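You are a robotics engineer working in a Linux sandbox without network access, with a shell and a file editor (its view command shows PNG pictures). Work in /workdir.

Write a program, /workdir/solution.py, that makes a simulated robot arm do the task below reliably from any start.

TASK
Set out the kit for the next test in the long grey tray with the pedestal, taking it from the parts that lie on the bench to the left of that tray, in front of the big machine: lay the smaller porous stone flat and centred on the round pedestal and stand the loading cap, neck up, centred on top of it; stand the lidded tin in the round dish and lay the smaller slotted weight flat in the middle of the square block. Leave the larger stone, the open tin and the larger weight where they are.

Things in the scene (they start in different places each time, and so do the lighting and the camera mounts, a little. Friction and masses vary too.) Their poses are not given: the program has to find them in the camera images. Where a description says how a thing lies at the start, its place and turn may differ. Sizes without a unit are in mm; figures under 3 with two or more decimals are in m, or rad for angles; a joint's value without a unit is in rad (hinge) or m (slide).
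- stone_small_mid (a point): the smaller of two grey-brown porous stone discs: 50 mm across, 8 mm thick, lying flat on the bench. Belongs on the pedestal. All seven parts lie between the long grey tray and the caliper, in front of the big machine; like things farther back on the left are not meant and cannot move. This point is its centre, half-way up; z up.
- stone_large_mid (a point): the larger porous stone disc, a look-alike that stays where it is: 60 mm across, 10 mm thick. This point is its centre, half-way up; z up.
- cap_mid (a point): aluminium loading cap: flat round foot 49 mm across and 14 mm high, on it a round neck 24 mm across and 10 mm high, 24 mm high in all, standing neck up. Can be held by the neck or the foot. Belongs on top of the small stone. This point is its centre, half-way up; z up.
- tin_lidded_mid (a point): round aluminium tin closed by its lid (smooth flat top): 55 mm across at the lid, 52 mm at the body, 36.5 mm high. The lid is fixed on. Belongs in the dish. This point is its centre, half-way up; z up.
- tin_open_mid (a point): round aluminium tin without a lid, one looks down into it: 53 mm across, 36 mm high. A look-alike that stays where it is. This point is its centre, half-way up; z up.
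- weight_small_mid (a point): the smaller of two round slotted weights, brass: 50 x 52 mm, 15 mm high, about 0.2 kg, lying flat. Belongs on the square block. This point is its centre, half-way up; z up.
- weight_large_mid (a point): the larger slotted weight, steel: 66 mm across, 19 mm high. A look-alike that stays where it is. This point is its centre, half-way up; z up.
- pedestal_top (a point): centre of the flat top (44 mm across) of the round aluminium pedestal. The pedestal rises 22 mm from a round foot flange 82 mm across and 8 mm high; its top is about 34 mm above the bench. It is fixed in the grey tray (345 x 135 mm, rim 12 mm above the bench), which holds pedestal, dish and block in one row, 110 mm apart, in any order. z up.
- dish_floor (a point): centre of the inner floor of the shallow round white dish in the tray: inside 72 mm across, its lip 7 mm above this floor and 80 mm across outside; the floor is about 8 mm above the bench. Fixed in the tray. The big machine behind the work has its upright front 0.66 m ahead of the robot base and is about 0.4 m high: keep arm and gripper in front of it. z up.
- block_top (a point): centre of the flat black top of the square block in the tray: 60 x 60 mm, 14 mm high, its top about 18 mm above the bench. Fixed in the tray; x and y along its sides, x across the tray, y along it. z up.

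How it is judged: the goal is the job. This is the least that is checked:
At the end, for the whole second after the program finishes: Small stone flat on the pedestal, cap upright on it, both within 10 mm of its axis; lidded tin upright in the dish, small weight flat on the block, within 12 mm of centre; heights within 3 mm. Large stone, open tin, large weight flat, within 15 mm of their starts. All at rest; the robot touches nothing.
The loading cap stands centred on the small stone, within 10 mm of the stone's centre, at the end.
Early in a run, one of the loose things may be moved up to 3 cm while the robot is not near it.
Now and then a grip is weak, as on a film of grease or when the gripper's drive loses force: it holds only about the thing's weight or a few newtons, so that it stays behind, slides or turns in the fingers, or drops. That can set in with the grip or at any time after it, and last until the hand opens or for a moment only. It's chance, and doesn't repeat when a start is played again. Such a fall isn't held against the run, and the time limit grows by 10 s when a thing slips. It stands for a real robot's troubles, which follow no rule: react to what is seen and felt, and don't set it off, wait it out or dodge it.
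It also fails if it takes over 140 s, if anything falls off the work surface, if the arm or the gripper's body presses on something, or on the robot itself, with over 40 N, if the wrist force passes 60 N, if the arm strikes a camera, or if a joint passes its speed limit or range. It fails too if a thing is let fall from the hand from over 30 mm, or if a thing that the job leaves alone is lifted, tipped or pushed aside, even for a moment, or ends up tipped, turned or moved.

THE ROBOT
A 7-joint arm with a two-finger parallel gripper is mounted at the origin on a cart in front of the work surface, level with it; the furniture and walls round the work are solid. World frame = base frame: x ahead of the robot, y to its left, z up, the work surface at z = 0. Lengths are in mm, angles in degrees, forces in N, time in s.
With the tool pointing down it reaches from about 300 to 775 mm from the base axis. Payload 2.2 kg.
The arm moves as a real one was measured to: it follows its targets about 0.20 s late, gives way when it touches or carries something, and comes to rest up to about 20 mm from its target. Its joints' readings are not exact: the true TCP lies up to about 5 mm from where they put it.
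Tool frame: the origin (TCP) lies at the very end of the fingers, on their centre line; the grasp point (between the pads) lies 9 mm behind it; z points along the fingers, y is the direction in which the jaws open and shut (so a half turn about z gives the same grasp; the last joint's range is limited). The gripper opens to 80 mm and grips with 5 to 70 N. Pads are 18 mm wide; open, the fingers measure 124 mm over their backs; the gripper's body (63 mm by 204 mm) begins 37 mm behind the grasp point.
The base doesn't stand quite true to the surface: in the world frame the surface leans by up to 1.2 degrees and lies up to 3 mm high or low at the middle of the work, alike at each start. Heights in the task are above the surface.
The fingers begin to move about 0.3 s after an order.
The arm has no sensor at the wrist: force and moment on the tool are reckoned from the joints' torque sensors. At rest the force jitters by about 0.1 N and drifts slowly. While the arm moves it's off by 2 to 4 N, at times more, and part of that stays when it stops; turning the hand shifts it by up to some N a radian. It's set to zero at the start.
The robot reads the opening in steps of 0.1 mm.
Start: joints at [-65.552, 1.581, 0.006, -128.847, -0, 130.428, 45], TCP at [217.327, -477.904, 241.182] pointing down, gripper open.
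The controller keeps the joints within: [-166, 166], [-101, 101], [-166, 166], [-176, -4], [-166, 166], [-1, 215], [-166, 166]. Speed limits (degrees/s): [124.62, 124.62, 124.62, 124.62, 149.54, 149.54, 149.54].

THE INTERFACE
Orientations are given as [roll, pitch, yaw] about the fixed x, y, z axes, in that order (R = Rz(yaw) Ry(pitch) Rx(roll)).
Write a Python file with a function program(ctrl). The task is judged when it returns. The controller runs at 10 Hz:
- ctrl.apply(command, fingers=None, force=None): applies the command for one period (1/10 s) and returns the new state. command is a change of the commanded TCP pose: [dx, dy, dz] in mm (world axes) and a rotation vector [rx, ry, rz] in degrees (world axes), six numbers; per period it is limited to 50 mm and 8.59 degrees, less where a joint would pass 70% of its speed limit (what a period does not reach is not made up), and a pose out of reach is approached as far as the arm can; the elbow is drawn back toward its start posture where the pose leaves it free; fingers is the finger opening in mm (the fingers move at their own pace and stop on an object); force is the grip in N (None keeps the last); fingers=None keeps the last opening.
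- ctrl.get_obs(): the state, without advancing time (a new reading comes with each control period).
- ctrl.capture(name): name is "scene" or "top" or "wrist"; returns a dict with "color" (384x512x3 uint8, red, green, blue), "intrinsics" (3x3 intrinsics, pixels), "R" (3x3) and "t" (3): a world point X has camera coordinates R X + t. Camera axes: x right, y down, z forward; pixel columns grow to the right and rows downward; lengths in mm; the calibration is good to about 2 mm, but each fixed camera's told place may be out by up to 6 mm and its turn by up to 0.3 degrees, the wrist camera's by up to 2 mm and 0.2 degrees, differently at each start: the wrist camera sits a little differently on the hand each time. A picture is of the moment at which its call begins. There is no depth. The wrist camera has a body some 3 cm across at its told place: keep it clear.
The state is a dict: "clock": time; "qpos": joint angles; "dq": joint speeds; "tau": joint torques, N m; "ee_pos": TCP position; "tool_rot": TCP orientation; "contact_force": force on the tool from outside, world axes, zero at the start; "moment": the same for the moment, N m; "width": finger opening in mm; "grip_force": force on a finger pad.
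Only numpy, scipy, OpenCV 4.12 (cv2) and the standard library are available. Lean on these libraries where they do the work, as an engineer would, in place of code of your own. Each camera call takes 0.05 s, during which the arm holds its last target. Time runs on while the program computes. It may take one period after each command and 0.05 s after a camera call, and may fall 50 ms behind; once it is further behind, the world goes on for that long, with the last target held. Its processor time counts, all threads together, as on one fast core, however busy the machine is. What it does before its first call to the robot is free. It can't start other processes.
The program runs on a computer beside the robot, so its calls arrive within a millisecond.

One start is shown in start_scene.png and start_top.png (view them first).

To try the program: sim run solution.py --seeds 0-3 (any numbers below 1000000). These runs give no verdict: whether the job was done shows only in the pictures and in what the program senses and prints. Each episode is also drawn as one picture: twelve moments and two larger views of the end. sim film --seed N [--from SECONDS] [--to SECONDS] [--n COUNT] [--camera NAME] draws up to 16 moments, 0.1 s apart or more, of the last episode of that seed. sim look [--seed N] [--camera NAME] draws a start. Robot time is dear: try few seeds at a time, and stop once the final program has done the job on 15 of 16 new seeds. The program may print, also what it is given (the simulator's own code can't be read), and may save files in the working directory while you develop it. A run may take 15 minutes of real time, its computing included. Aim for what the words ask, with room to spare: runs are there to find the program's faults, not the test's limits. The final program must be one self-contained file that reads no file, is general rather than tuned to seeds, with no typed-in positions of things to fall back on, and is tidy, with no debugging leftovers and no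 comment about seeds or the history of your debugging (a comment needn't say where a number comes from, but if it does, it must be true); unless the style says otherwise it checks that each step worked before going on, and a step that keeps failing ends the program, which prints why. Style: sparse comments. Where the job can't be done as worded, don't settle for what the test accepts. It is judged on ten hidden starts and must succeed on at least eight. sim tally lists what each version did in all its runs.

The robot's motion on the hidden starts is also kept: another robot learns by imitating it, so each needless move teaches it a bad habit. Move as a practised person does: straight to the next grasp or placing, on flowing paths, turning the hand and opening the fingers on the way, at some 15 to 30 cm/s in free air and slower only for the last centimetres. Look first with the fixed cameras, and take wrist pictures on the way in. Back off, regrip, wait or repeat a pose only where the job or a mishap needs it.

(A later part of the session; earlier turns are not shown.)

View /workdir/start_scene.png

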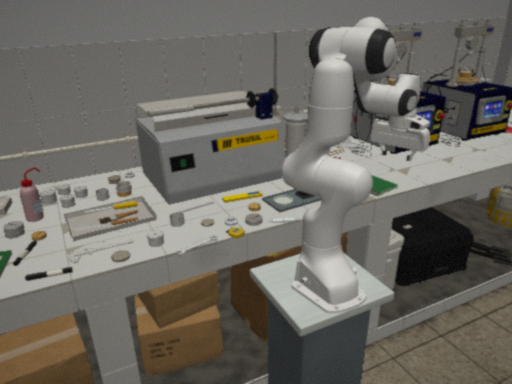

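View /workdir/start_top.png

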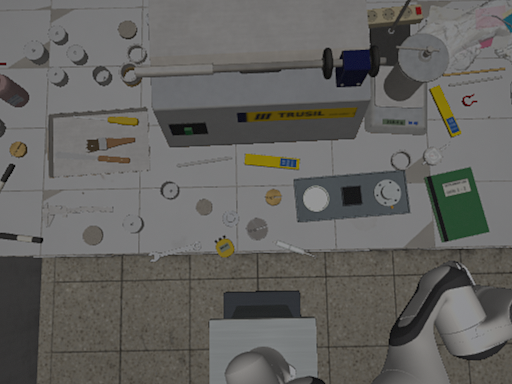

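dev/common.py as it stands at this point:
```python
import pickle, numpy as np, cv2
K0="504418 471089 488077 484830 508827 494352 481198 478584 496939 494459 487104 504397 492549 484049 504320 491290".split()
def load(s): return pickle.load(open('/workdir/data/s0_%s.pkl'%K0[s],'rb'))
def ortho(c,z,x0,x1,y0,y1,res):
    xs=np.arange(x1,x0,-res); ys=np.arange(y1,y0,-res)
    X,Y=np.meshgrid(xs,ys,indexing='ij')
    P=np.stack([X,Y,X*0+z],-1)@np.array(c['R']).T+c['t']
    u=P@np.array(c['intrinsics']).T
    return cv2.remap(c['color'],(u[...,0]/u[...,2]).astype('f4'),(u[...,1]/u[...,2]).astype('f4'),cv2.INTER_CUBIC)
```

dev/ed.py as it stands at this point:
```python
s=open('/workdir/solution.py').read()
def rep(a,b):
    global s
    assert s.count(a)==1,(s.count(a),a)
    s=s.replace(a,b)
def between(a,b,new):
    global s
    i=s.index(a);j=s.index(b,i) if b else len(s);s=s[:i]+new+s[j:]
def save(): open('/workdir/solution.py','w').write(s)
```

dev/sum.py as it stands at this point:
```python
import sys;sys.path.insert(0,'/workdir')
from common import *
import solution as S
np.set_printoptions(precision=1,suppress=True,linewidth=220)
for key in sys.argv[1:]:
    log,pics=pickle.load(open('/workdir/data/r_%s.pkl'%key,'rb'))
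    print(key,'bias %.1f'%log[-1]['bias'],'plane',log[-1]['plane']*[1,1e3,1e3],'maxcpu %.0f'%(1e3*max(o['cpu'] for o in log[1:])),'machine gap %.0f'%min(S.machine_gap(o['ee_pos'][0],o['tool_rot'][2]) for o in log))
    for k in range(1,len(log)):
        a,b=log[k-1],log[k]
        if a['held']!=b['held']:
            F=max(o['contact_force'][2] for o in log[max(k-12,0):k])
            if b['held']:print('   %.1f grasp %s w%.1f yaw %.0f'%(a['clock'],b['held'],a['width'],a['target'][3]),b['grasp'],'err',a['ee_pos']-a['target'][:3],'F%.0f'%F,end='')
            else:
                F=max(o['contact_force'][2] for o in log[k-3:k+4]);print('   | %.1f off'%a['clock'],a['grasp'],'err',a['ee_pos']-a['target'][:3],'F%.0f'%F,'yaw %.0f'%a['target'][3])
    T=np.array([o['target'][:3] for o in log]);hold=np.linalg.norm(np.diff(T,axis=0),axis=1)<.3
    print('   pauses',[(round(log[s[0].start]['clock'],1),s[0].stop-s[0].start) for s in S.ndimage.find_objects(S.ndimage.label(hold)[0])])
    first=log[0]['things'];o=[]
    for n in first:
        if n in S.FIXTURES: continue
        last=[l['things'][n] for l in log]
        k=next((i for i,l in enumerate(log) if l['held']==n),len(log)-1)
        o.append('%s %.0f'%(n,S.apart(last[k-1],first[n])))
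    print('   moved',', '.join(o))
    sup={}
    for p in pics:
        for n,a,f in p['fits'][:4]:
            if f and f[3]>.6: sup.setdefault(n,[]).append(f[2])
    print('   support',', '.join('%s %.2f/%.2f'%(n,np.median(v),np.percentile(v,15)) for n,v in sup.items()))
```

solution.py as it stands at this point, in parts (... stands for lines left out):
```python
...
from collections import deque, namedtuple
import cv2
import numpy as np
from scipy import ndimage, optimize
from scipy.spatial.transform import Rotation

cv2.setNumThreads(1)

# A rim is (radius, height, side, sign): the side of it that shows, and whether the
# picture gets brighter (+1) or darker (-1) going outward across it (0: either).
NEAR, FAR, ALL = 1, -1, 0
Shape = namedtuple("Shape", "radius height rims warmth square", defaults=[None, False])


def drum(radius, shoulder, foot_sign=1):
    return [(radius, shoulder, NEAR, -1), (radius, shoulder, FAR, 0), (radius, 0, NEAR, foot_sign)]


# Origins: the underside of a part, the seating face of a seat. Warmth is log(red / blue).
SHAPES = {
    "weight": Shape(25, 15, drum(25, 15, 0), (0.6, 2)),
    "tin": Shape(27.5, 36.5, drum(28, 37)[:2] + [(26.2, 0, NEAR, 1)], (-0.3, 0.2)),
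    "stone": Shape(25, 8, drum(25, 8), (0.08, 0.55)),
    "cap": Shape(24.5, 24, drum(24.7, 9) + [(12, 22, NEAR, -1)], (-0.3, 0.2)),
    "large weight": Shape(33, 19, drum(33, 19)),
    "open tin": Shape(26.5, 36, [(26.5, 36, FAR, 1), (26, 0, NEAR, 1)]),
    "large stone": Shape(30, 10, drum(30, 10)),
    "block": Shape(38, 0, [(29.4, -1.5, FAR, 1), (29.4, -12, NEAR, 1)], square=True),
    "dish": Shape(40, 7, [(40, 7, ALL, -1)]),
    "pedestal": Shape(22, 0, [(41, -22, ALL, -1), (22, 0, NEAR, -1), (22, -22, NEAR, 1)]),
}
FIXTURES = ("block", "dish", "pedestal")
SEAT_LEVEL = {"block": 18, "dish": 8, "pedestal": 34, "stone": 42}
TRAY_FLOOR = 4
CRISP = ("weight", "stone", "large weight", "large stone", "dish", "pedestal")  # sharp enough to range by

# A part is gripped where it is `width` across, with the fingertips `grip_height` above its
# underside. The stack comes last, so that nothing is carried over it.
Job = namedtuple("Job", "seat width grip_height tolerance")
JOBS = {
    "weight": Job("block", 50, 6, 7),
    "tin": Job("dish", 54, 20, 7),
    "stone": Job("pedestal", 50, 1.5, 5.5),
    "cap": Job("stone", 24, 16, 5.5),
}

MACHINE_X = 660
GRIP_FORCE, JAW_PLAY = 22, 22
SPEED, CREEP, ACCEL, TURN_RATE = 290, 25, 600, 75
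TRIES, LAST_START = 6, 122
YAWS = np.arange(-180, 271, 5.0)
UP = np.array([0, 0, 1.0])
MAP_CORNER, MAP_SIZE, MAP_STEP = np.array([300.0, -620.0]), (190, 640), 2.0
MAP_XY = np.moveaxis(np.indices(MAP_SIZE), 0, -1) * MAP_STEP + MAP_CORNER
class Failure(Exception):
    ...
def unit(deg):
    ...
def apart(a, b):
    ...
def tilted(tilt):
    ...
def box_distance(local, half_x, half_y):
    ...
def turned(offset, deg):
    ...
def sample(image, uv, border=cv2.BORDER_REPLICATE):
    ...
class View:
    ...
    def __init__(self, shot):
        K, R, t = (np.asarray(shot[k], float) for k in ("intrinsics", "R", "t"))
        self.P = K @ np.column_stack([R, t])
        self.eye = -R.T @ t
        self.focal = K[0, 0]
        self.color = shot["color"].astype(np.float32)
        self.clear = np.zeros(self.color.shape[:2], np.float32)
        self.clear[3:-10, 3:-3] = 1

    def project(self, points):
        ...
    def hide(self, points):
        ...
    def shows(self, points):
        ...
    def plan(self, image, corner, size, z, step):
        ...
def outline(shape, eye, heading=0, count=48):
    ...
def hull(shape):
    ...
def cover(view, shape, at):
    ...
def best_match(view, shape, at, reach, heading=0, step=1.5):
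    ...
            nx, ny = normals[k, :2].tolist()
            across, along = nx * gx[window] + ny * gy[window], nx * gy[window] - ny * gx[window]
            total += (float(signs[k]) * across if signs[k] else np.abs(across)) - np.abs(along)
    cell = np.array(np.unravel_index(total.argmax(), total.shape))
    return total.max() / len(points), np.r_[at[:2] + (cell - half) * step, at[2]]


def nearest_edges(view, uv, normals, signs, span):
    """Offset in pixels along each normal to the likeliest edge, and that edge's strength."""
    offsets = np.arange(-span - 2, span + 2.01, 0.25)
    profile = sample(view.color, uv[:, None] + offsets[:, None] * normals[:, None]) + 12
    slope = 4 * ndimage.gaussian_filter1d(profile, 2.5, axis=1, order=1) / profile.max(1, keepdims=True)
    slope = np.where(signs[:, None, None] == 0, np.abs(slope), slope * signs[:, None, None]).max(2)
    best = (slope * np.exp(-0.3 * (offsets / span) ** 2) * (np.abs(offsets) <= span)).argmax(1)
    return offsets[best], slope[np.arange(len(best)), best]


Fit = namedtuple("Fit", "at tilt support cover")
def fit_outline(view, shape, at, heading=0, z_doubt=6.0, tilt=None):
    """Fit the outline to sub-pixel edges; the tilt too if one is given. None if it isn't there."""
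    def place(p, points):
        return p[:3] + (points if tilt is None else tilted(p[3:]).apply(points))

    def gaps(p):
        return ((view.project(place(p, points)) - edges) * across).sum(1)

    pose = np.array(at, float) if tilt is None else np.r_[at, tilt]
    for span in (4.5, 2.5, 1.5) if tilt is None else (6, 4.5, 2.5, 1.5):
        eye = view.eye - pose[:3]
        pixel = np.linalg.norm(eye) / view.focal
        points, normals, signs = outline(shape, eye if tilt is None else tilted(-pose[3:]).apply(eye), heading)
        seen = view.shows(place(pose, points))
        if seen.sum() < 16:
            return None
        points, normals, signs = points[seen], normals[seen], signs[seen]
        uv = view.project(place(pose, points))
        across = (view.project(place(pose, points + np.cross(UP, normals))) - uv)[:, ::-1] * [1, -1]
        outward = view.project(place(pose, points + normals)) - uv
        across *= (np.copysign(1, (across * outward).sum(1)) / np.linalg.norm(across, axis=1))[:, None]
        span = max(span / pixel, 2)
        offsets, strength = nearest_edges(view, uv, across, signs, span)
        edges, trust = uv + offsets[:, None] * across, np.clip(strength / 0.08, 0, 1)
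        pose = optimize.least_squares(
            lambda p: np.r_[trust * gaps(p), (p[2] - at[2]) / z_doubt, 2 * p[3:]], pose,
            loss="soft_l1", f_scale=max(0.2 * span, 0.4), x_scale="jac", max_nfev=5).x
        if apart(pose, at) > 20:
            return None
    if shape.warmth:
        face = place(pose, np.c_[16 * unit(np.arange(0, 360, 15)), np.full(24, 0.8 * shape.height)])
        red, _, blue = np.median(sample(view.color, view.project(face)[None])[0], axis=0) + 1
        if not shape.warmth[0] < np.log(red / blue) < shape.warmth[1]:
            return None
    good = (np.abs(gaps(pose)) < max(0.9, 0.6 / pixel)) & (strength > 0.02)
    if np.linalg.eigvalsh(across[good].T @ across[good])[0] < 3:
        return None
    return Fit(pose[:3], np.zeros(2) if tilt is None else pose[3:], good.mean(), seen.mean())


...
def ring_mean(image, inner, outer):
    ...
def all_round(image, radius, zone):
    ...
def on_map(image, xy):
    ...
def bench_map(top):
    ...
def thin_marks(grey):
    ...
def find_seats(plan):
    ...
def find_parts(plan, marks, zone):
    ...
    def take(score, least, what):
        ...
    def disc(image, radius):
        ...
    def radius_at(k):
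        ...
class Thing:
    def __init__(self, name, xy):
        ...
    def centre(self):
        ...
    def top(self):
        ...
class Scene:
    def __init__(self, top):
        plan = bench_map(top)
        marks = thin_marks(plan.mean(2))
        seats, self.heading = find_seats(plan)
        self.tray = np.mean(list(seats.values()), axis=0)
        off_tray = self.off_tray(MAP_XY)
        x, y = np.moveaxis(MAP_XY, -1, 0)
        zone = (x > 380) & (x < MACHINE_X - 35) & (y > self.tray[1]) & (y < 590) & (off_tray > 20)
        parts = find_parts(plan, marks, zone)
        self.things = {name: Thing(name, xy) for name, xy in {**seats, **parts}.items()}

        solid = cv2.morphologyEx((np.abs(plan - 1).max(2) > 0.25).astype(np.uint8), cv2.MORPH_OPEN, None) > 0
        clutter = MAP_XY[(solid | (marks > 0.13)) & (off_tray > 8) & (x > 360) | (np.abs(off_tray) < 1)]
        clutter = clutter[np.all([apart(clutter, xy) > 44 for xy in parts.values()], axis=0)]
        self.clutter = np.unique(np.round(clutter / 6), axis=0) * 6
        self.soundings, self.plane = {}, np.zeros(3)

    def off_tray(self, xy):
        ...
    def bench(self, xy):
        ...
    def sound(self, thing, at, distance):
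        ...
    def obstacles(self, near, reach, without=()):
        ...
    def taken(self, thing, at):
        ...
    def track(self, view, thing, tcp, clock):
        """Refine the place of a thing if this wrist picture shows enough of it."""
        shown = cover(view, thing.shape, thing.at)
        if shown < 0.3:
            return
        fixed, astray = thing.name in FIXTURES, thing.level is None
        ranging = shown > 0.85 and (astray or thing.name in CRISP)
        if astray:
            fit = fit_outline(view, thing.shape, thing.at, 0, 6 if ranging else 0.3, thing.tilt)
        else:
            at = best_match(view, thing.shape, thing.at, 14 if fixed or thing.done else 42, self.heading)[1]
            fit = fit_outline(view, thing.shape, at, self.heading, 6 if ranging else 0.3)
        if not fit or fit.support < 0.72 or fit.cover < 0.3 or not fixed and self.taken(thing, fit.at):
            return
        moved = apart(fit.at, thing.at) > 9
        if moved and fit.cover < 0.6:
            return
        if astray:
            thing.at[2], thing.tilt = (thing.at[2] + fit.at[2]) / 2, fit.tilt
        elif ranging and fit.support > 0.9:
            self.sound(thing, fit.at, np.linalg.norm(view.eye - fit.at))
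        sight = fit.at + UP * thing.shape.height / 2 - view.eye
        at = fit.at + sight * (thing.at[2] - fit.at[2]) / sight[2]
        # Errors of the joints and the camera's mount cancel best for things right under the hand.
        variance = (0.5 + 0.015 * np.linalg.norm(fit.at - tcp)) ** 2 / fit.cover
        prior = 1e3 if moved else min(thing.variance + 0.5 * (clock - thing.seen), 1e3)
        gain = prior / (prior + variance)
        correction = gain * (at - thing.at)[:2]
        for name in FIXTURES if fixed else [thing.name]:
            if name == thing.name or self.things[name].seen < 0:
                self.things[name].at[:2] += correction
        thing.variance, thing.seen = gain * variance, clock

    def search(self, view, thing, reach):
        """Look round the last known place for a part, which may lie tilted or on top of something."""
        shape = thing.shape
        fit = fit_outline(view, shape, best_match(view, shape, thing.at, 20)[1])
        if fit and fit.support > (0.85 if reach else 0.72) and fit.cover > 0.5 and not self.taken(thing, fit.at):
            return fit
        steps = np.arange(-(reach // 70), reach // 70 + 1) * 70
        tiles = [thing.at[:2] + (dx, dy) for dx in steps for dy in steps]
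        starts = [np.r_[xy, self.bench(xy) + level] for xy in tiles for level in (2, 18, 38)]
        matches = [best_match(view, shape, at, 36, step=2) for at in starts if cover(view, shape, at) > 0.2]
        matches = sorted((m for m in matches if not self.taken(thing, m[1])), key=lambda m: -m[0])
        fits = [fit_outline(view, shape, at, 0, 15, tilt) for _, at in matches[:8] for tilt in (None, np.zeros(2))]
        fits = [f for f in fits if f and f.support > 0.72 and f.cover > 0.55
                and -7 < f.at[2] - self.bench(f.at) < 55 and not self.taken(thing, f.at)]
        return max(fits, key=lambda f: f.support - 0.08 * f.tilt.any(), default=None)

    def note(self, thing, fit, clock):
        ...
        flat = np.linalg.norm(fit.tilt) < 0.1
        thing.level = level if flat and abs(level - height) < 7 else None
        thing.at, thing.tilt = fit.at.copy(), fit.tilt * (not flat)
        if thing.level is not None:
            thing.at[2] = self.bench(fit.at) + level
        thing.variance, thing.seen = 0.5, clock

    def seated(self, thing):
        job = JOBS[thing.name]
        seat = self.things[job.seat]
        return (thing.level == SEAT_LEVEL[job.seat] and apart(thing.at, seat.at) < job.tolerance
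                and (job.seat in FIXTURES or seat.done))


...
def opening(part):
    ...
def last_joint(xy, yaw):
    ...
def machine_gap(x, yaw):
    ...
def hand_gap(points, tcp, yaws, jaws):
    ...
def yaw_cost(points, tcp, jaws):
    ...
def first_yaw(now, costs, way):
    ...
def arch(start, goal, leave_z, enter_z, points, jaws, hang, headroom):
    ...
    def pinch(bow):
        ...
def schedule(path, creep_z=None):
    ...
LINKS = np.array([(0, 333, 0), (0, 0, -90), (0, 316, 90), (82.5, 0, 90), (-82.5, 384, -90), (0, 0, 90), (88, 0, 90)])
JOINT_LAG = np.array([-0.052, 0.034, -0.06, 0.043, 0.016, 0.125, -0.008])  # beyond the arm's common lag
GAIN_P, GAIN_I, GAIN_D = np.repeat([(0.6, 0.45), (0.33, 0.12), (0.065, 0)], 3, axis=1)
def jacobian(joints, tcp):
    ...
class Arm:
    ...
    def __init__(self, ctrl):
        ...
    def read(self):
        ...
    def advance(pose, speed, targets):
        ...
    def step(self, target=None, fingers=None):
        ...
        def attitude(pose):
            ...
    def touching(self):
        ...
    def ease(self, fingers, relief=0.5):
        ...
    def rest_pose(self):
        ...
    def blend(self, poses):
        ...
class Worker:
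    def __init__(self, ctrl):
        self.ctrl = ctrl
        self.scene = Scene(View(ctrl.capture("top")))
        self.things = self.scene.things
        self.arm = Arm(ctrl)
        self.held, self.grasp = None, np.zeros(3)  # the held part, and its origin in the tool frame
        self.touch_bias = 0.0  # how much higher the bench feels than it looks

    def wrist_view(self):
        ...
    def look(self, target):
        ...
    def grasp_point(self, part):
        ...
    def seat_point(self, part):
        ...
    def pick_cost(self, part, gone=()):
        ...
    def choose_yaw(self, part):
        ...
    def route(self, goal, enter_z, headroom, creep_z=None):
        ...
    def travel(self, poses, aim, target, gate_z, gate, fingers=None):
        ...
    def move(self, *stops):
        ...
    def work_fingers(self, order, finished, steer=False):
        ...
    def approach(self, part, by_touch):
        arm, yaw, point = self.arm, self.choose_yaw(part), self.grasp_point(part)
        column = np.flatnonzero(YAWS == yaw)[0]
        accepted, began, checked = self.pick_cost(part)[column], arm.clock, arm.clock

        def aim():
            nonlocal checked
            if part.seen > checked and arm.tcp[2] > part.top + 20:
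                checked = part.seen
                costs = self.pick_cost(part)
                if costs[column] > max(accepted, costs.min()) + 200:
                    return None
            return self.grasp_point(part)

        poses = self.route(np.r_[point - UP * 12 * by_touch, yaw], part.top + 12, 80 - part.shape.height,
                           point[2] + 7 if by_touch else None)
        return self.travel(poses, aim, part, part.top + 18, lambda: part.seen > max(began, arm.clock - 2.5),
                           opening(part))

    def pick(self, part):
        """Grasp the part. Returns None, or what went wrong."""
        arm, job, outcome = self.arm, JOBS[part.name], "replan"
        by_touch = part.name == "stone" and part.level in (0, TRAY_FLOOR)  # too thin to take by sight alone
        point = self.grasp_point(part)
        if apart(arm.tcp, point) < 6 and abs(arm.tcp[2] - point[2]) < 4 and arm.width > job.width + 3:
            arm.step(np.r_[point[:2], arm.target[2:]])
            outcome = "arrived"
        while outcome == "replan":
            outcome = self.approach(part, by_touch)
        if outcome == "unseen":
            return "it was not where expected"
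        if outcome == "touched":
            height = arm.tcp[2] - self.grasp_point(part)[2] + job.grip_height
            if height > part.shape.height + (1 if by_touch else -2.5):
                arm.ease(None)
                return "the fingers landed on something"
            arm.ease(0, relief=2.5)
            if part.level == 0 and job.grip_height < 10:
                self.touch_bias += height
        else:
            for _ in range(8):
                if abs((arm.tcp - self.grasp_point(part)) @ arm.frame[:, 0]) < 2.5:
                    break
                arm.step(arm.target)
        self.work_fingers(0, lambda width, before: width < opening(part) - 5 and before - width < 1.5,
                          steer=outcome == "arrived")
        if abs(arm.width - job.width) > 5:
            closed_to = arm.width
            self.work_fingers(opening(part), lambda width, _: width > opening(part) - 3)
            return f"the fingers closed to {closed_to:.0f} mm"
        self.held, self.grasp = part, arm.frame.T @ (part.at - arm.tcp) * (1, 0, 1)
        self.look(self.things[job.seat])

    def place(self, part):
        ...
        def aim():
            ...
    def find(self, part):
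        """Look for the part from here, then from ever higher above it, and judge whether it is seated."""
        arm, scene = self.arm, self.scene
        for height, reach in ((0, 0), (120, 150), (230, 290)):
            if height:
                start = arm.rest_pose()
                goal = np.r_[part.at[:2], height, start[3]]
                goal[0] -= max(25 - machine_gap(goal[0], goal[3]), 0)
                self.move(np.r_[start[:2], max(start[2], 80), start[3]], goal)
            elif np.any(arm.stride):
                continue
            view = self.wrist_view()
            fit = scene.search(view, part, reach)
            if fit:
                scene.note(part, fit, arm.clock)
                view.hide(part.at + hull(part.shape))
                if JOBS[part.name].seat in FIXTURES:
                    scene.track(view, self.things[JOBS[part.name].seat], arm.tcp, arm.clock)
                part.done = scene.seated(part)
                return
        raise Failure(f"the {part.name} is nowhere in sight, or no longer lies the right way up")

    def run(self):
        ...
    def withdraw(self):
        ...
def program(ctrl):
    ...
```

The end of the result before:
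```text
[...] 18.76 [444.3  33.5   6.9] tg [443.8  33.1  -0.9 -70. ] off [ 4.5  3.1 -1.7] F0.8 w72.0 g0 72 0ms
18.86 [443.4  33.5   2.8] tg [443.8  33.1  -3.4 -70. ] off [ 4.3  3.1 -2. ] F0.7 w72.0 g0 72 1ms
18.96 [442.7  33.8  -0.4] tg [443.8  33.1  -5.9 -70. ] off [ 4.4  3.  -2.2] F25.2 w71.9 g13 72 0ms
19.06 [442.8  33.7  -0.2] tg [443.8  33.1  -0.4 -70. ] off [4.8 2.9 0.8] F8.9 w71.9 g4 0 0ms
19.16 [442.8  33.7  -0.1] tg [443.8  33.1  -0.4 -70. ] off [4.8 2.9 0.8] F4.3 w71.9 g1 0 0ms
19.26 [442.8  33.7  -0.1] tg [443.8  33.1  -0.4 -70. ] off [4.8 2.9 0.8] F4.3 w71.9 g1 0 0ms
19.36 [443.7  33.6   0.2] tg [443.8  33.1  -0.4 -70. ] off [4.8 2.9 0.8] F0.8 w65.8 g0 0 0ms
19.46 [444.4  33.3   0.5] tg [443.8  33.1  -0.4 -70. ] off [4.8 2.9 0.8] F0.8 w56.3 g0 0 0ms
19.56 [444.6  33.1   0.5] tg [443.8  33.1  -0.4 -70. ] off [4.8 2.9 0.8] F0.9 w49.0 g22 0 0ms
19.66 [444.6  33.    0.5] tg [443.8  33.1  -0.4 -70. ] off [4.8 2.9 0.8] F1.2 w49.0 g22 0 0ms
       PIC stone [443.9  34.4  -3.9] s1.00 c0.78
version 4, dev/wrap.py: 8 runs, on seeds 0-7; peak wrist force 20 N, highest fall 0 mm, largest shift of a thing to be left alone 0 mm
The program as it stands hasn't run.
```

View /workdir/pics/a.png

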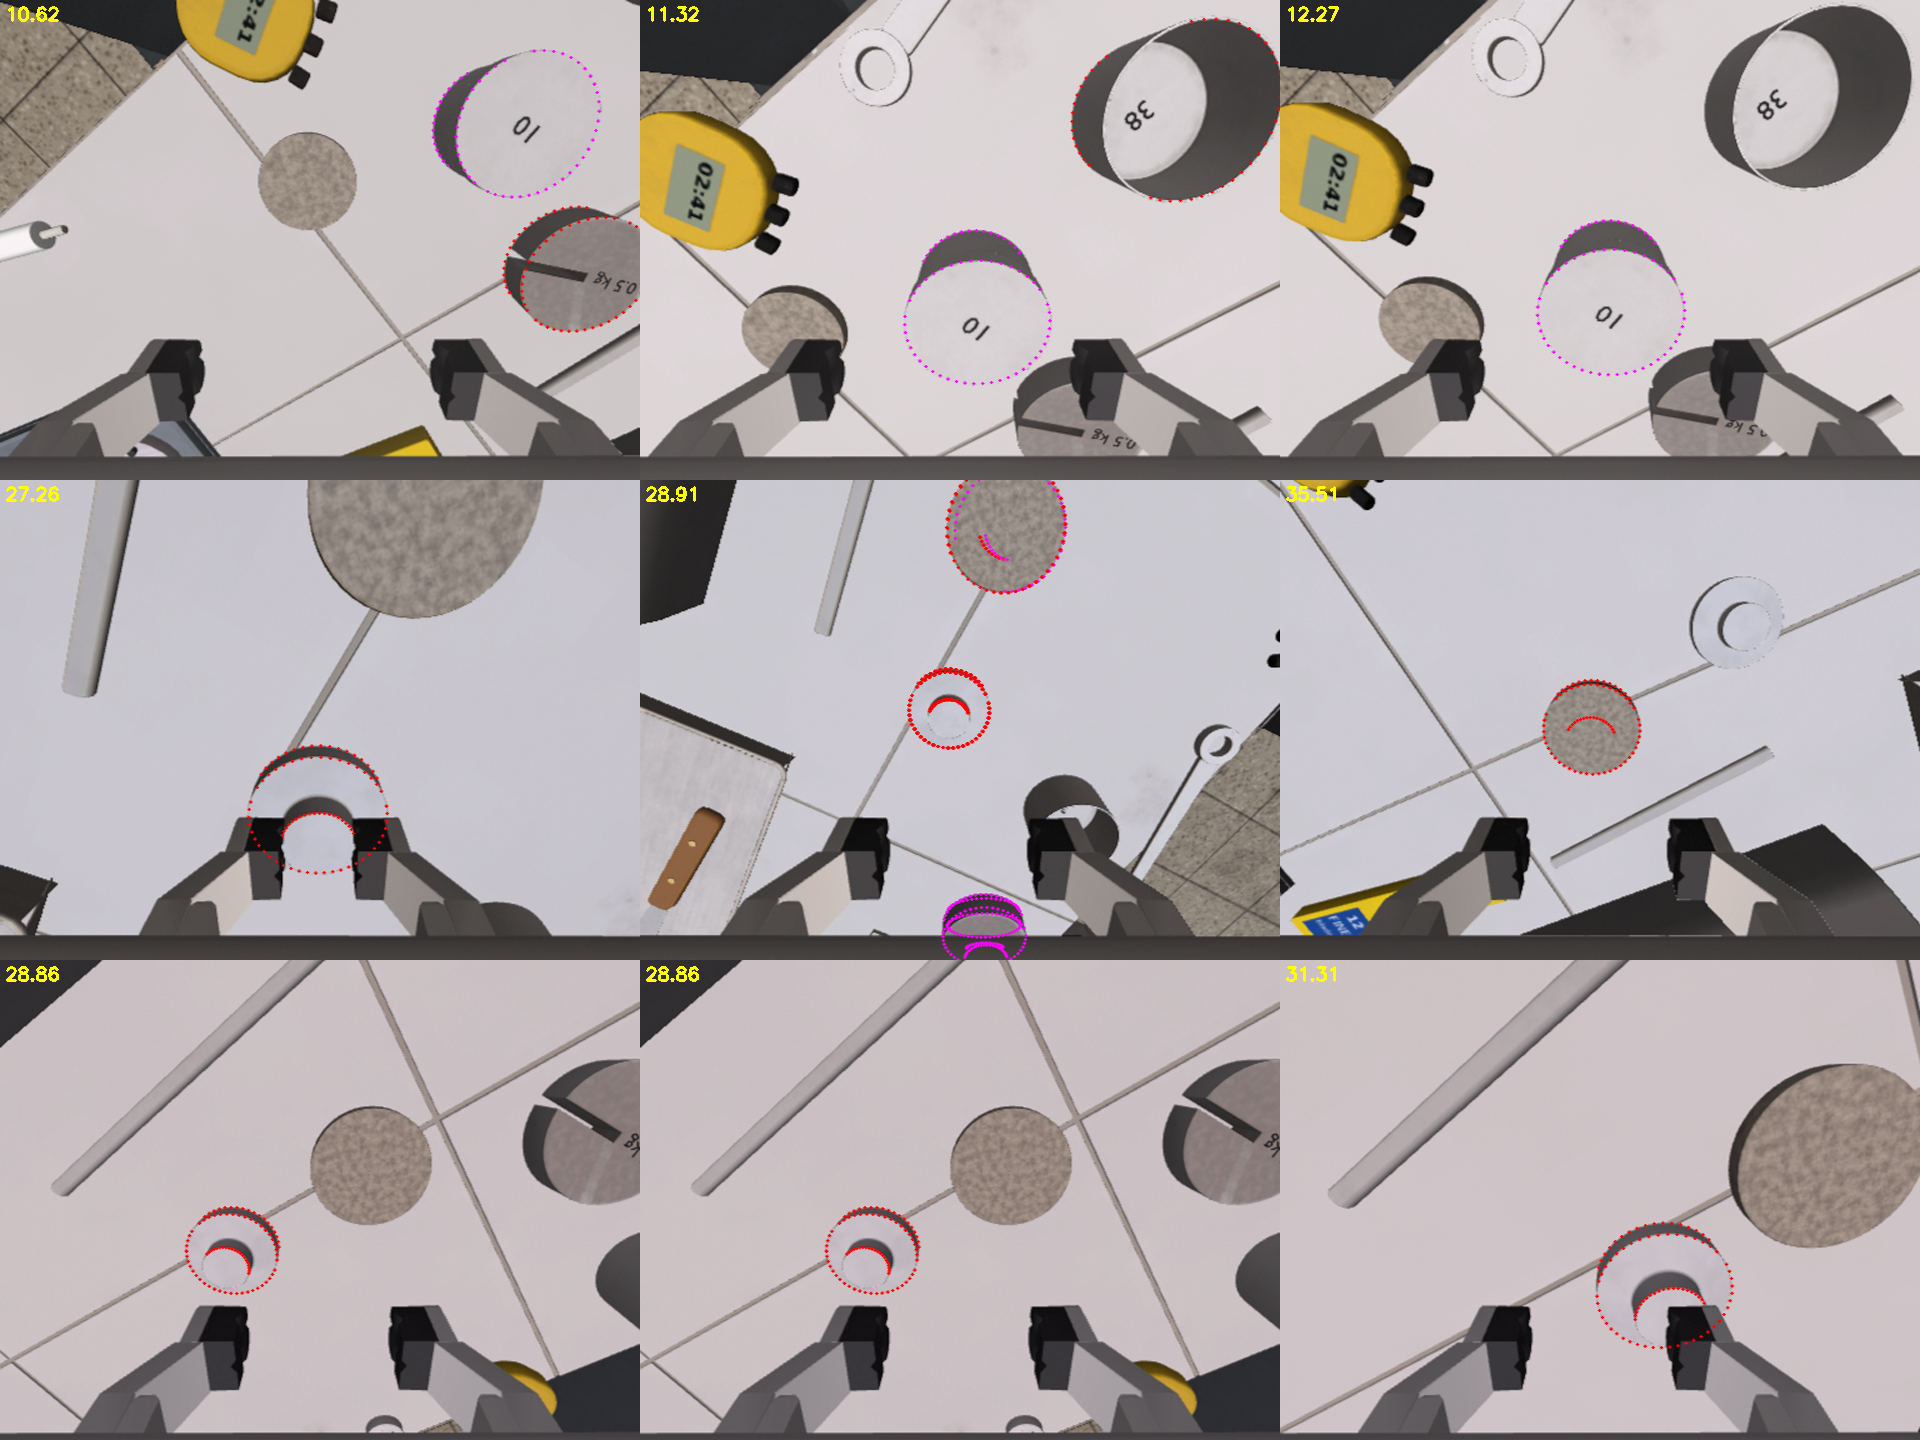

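```bash
cd /workdir/dev; cat > t7.py <<'E'
import sys;sys.path.insert(0,'/workdir')
from common import *
from solution import *
import glob
ims=[]
for f in sorted(glob.glob('../data/r_*')):
    log,pics=pickle.load(open(f,'rb'));top=View(pics[0])
    b=np.median(top.plan(top.color,MAP_CORNER,MAP_SIZE,12,MAP_STEP)[40:160:3,300::3],axis=(0,1));wb=np.log(b[0]/b[2]);W={}
    for p in pics[1:-2]:
        v=View(p)
        for n,a,t in p['fits'][:2]:
            if t and t[2]>.6 and t[3]>.9 and n in ('tin','cap','stone','weight','large weight','large stone'):
                face=t[0]+np.c_[16*unit(np.arange(0,360,15)),np.full(24,.8*SHAPES[n].height)]
                r,_,bl=np.median(sample(v.color,v.project(face)[None])[0],axis=0)+1;W.setdefault(n,[]).append(np.log(r/bl)-wb)
    print(f[-10:-4],'%.2f'%wb,' '.join('%s %.2f..%.2f'%(n,min(W[n]),max(W[n])) for n in sorted(W)))
    g=bench_map(top).mean(2);ims.append(np.clip(128+(g[::-1,::-1][:,:400]-1)*1000,0,255).astype('u1'))
cv2.imwrite('../pics/a.png',cv2.resize(np.vstack([np.hstack(ims[i:i+2]) for i in range(0,8,2)]),None,fx=2,fy=2))
E
python3 t7.py
```

View /workdir/pics/a.png

```text
471089 0.06 cap 0.02..0.04 large stone 0.19..0.19 stone 0.18..0.19 tin 0.04..0.04 weight 0.73..0.78
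478584 0.02 cap -0.02..-0.01 large stone 0.16..0.16 stone 0.16..0.16 tin 0.01..0.01 weight 0.75..0.77
481198 0.00 cap -0.00..0.01 large stone 0.17..0.18 large weight 0.11..0.11 stone 0.17..0.18 tin 0.03..0.03 weight 0.76..0.77
484830 0.03 cap 0.00..0.01 large stone 0.18..0.18 stone 0.18..0.18 tin 0.01..0.03 weight 0.75..0.77
488077 0.03 cap -0.02..0.01 large stone 0.14..0.15 large weight 0.08..0.08 stone 0.14..0.16 weight 0.75..0.76
494352 -0.02 cap -0.04..0.13 large stone 0.13..0.13 stone 0.13..0.13 tin -0.01..-0.01 weight 0.73..0.73
504418 0.04 cap -0.08..-0.05 large stone 0.13..0.13 large weight 0.05..0.07 stone 0.12..0.13 tin -0.03..-0.03 weight 0.72..0.72
508827 0.01 stone 0.15..0.16 tin 0.01..0.01 weight 0.72..0.73
```

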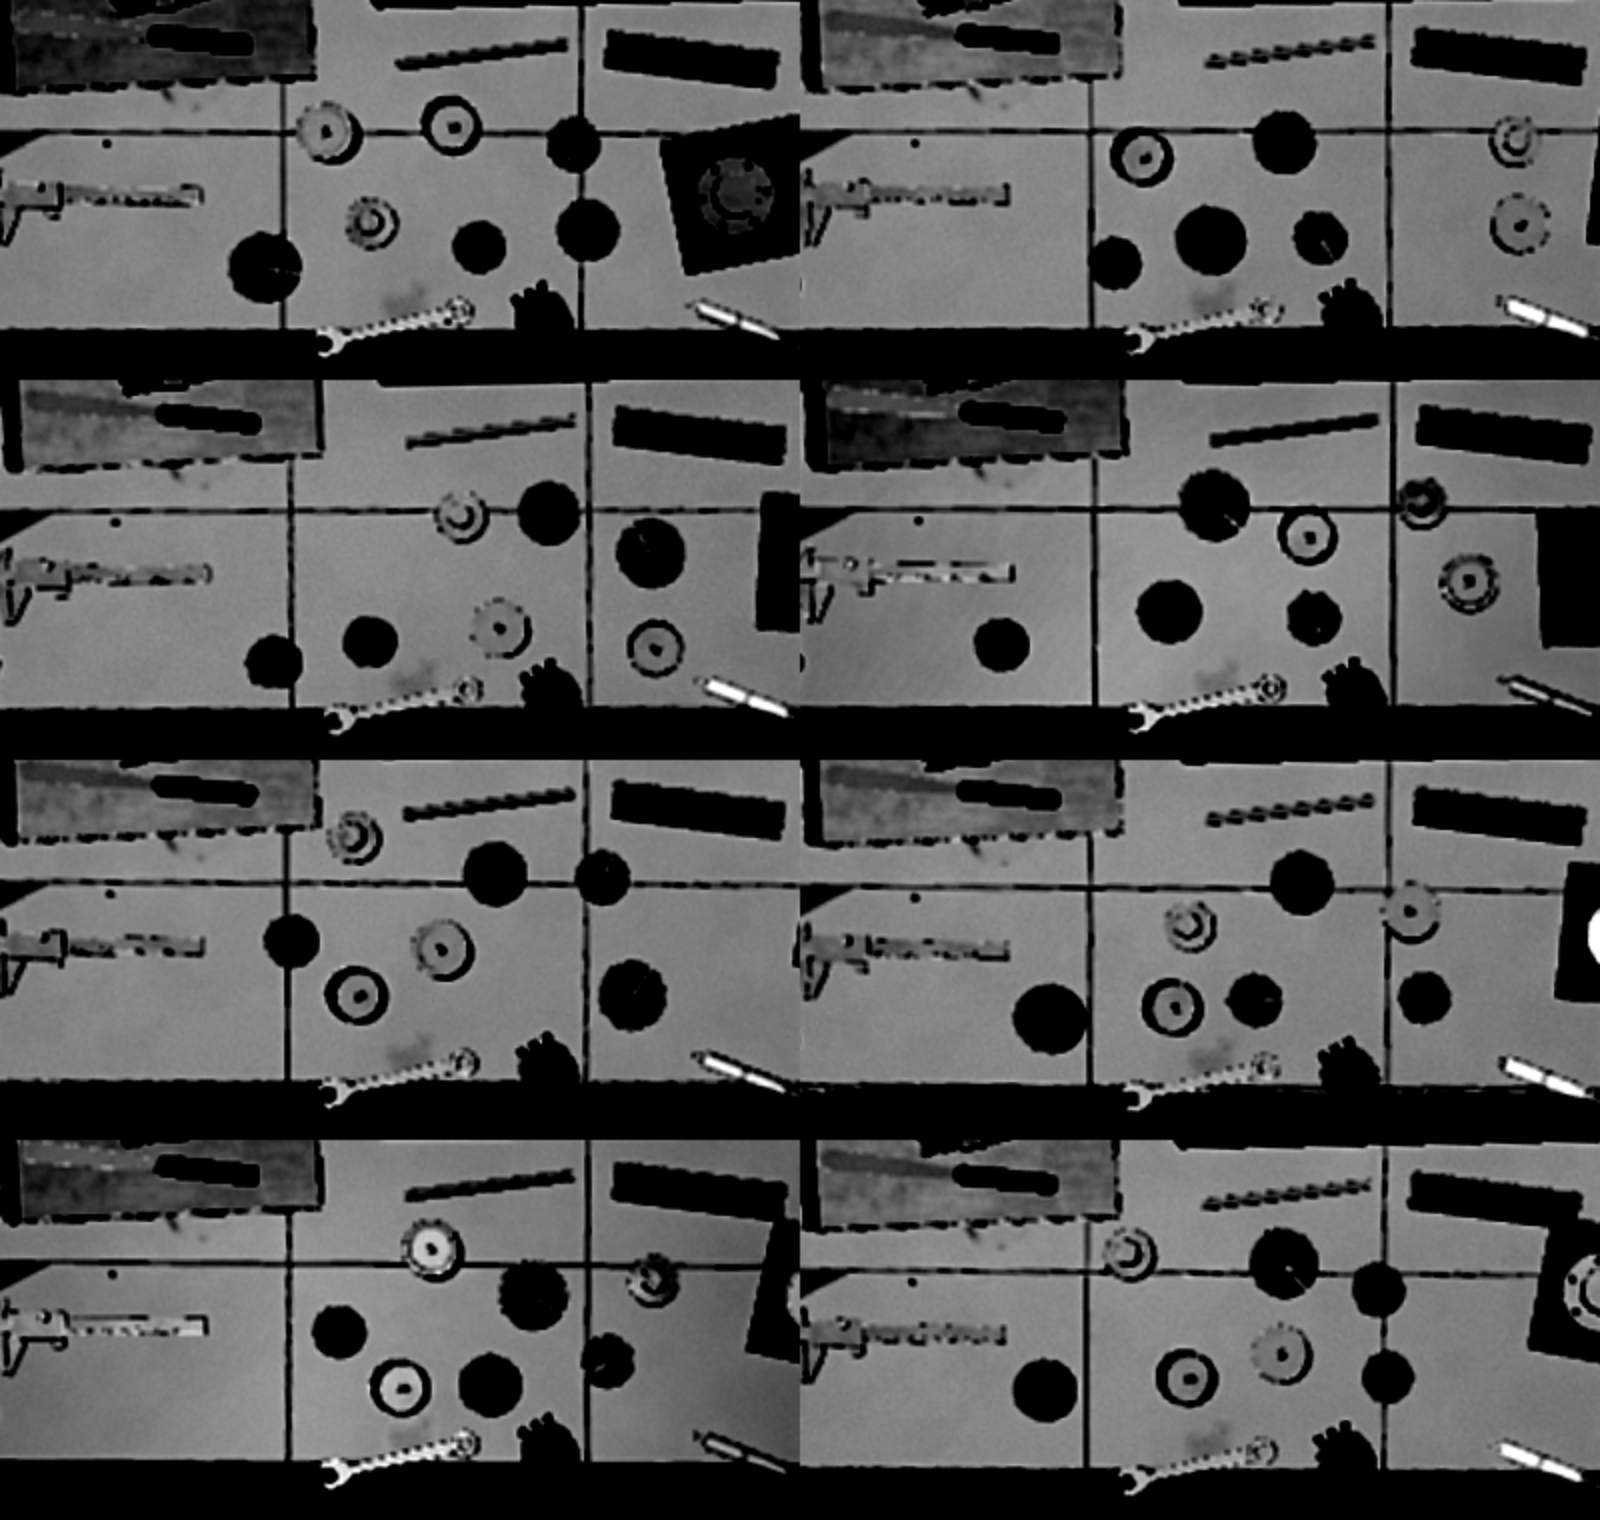

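```bash
cd /workdir/dev; python3 - <<'E'
from ed import *
rep('''Shape = namedtuple("Shape", "radius height rims warmth square", defaults=[None, False])''','''Shape = namedtuple("Shape", "radius height rims warmth pale square", defaults=[None, False, False])''')
rep('''Warmth is log(red / blue).
''','''Warmth is log(red / blue).
# A pale part can be as bright as its background, so that only its dark near wall is sure to show.
''')
rep("[(26.2, 0, NEAR, 1)], (-0.3, 0.2))","[(26.2, 0, NEAR, 1)], (-0.3, 0.25), pale=True)")
rep("drum(24.7, 9) + [(12, 22, NEAR, -1)], (-0.3, 0.2))","drum(24.7, 9, 0) + [(12, 22, NEAR, -1)], (-0.3, 0.25), pale=True)")
rep("(0.08, 0.55)","(0.02, 0.55)")
rep("self.clear[3:-10, 3:-3]","self.clear[3:-22, 3:-3]")
rep('''    good = (np.abs(gaps(pose)) < max(0.9, 0.6 / pixel)) & (strength > 0.02)
    if np.linalg.eigvalsh(across[good].T @ across[good])[0] < 3:
        return None
    return Fit(pose[:3], np.zeros(2) if tilt is None else pose[3:], good.mean(), seen.mean())''',
'''    good = (np.abs(gaps(pose)) < max(1.0, 0.7 / pixel)) & (strength > np.where(signs, 0.06, 0.025))
    counted = signs != 0 if shape.pale else np.full(len(signs), True)
    if counted.sum() < 12 or np.linalg.eigvalsh(across[good].T @ across[good])[0] < 3:
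        return None
    return Fit(pose[:3], np.zeros(2) if tilt is None else pose[3:], good[counted].mean(), seen.mean())''')
rep('''        edges, trust = uv + offsets[:, None] * across, np.clip(strength / 0.08, 0, 1)''',
'''        edges, trust = uv + offsets[:, None] * across, np.clip(strength / 0.12, 0, 1)''')
rep('''def nearest_edges''','''def at_height(view, shape, at, z):
    """Where a thing seen at `at` is if its true height is z."""
    sight = at + UP * shape.height / 2 - view.eye
    return at + sight * (z - at[2]) / sight[2]


def nearest_edges''')
rep('''        sight = fit.at + UP * thing.shape.height / 2 - view.eye
        at = fit.at + sight * (thing.at[2] - fit.at[2]) / sight[2]
''','''        at = at_height(view, thing.shape, fit.at, thing.at[2])
''')
rep('''        clutter = MAP_XY[(solid | (marks > 0.13)) &''','''        shiny = cv2.morphologyEx(np.minimum(plan.mean(2) - 1, cv2.morphologyEx(
            plan.mean(2), cv2.MORPH_TOPHAT, np.ones((11, 11)))), cv2.MORPH_OPEN, np.ones((2, 2))) > 0.03
        clutter = MAP_XY[(solid | shiny | (marks > 0.13)) &''')
between("    def search(","    def seated",'''    def resting_level(self, thing, fit):
        """Height above the bench of the face that a flat part rests on; None if there is none."""
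        levels = [TRAY_FLOOR if self.off_tray(fit.at) < 0 else 0]
        levels += [SEAT_LEVEL[other.name] if other.name in FIXTURES else other.level + other.shape.height
                   for other in self.things.values()
                   if other is not thing and other.level is not None and apart(other.at, fit.at) < other.shape.radius]
        height = fit.at[2] - self.bench(fit.at)
        level = min(levels, key=lambda level: abs(level - height))
        return level if np.linalg.norm(fit.tilt) < 0.1 and abs(level - height) < 7 else None

    def plausible(self, view, thing, fit):
        """Whether a fit is good, rests on something, and is not another part's outline."""
        if not fit or fit.support < 0.72 or fit.cover < 0.5 or self.taken(thing, fit.at):
            return False
        for other in self.things.values():
            if other is not thing and other.name not in FIXTURES and other.name != JOBS[thing.name].seat:
                sight = fit.at + UP * thing.shape.height - view.eye
                scale = (other.top - view.eye[2]) / sight[2]
                if (apart(view.eye + scale * sight, other.at) < 8
                        and abs(scale * thing.shape.radius - other.shape.radius) < 1.5):
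                    return False
        props = self.obstacles(fit.at, thing.shape.radius + 8, [thing.name])[:, 2]
        return -7 < fit.at[2] - self.bench(fit.at) and fit.at[2] < props.max(initial=self.bench(fit.at) + 4) + 6

    def search(self, view, thing, reach):
        """Look round the last known place for a part, which may lie tilted or on top of something."""
        shape = thing.shape
        fit = fit_outline(view, shape, best_match(view, shape, thing.at, 20)[1], 0, 2 if shape.pale else 6)
        if self.plausible(view, thing, fit) and (fit.support > 0.85 or not reach):
            return fit
        steps = np.arange(-(reach // 70), reach // 70 + 1) * 70
        tiles = [thing.at[:2] + (dx, dy) for dx in steps for dy in steps]
        starts = [np.r_[xy, self.bench(xy) + level] for xy in tiles for level in (2, 20, 38)]
        matches = [best_match(view, shape, at, 36, step=2) for at in starts if cover(view, shape, at) > 0.2]
        matches = sorted((m for m in matches if not self.taken(thing, m[1])), key=lambda m: -m[0])
        fits = [fit_outline(view, shape, at, 0, 10, tilt) for _, at in matches[:10] for tilt in (None, np.zeros(2))]
        return max((f for f in fits if self.plausible(view, thing, f)), default=None,
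                   key=lambda f: f.support - 0.08 * f.tilt.any() - 0.0005 * apart(f.at, thing.at))

    def note(self, view, thing, fit, clock):
        thing.level = self.resting_level(thing, fit)
        if thing.level is None:
            thing.at, thing.tilt = fit.at.copy(), fit.tilt
        else:
            thing.at, thing.tilt = at_height(view, thing.shape, fit.at, self.bench(fit.at) + thing.level), np.zeros(2)
        thing.variance, thing.seen = 0.5, clock

''')
rep("scene.note(part, fit","scene.note(view, part, fit")
rep('"weight": Job("block", 50, 6, 7)','"weight": Job("block", 50, 3.5, 7)')
rep('"tin": Job("dish", 54, 20, 7)','"tin": Job("dish", 54, 17, 7)')
rep('"cap": Job("stone", 24, 16, 5.5)','"cap": Job("stone", 24, 14, 5.5)')
rep("self.touch_bias = 0.0","self.touch_bias = 3.0")
rep("self.touch_bias += height","self.touch_bias += np.clip(0.7 * height, -1.5, 0.7)")
rep("point[2] + 7 if by_touch else None","point[2] + 4 if by_touch else None")
rep("(1 if by_touch else -2.5)","(-1 if by_touch else -2.5)")
save()
E
cat > t8.py <<'E'
import sys;sys.path.insert(0,'/workdir')
from common import *
from solution import *
import glob,time
from multiprocessing import Pool
def mkview(p,o):
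    v=View(p);fr=Rotation.from_euler('xyz',o['tool_rot'],degrees=True).as_matrix()
    fi=np.array([(x,o['width']/2+y,z) for x in (-12,12) for y,z in ((-2,2),(17,2),(-2,-50),(32,-50))])
    for s in (1,-1):v.hide(o['ee_pos']+(fi*(1,s,1))@fr.T)
    return v
def one(f):
    log,pics=pickle.load(open(f,'rb'));sc=Scene(View(pics[0]));out=[];sup={};st=np.zeros(5,int);r=np.random.default_rng(0)
    for i,p in enumerate(pics[1:-2]):
        o=log[p['k']]
        if o['held'] or o['clock']>28.5 or np.abs(o['plane']).sum()==0:continue
        v=mkview(p,o);sc.plane=o['plane']
        nxt=log[min(p['k']+8,len(log)-1)];ref=o if nxt['held'] else nxt
        for n,t in sc.things.items():
            t.at=ref['things'][n].copy();h=t.at[2]-sc.bench(t.at);t.level=min((0,8,18,34,42),key=lambda l:abs(l-h))
        for n in JOBS:
            t=sc.things[n];c=cover(v,t.shape,t.at)
            if c>.9:
                ft=fit_outline(v,t.shape,best_match(v,t.shape,t.at,42)[1],0,6 if n in CRISP else .3);sup.setdefault(n,[]).append(ft.support if ft else 0)
            if o['ee_pos'][2]>85 and i%2==0:
                true=t.at.copy();lv=t.level;t.at=np.r_[o['ee_pos'][:2],0];t.level=None
                ft=sc.search(v,t,150);t.at=true;t.level=lv
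                if ft and apart(ft.at,true)>15:st[0]+=1;out.append('  FALSE %s t=%.2f %s sup %.2f true %s c%.1f'%(n,o['clock'],ft.at.round(),ft.support,true.round(),c))
                elif ft:
                    st[1]+=1
                    if sc.resting_level(t,ft)!=lv:st[4]+=1;out.append('  level %s t=%.2f dz %.1f tilt %.2f c%.1f'%(n,o['clock'],ft.at[2]-true[2],np.linalg.norm(ft.tilt),c))
                elif c>.9 and apart(true,o['ee_pos'])<170:st[2]+=1;out.append('  missed %s t=%.2f %s'%(n,o['clock'],(v.eye-true).round()))
                else:st[3]+=1
    return '\n'.join([f[-10:-4]+' %s '%st+' '.join('%s %.2f/%.2f'%(n,np.median(s),np.percentile(s,20)) for n,s in sup.items())]+out)
if __name__=='__main__':
  with Pool(4) as p:print('\n'.join(p.map(one,sorted(glob.glob('../data/r_*')))))
E
time OMP_NUM_THREADS=1 python3 t8.py
```

```text
471089 [ 1 12  2 13  0] weight 0.93/0.86 stone 0.98/0.97 cap 0.98/0.98 tin 0.83/0.60
  FALSE tin t=2.44 [488. -78. -10.] sup 0.94 true [546. 330.   2.] c0.0
  missed weight t=9.14 [ 62. -44. 197.]
  missed weight t=9.78 [ 62. -43. 196.]
478584 [ 0  4  0 12  0] weight 0.97/0.94 tin 0.96/0.95 cap 1.00/0.98 stone 0.95/0.95
481198 [ 1  9  0 14  1] tin 0.96/0.80 stone 1.00/0.97 cap 1.00/1.00 weight 0.97/0.96
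  FALSE weight t=3.16 [371. 106.  13.] sup 0.73 true [399. 389.   3.] c0.7
  level tin t=3.86 dz 7.4 tilt 0.00 c0.6
484830 [ 0 13  1 18  0] tin 1.00/0.80 weight 0.98/0.97 cap 1.00/1.00
  missed tin t=2.88 [ 15.  25. 210.]
488077 [ 1  3  0 16  0] weight 0.97/0.96 tin 1.00/1.00 cap 0.84/0.81 stone 0.98/0.98
  FALSE weight t=11.07 [371. 109.  10.] sup 0.73 true [ 531. -216.   11.] c0.0
494352 [ 0  4  0 12  0] tin 1.00/1.00 stone 0.98/0.97 cap 1.00/1.00 weight 0.97/0.97
504418 [ 1  6  0 13  0] cap 0.99/0.96 weight 0.97/0.97 tin 1.00/1.00 stone 1.00/1.00
  FALSE tin t=2.47 [ 509. -165.    3.] sup 0.79 true [568. 226.  -0.] c0.0
508827 [ 1 13  0  6  0] weight 0.97/0.96 stone 0.97/0.95 tin 0.94/0.91
  FALSE weight t=16.07 [368. 111.   8.] sup 0.75 true [ 512. -257.   14.] c0.0

real	0m12.932s
user	0m44.684s
sys	0m0.252s
```

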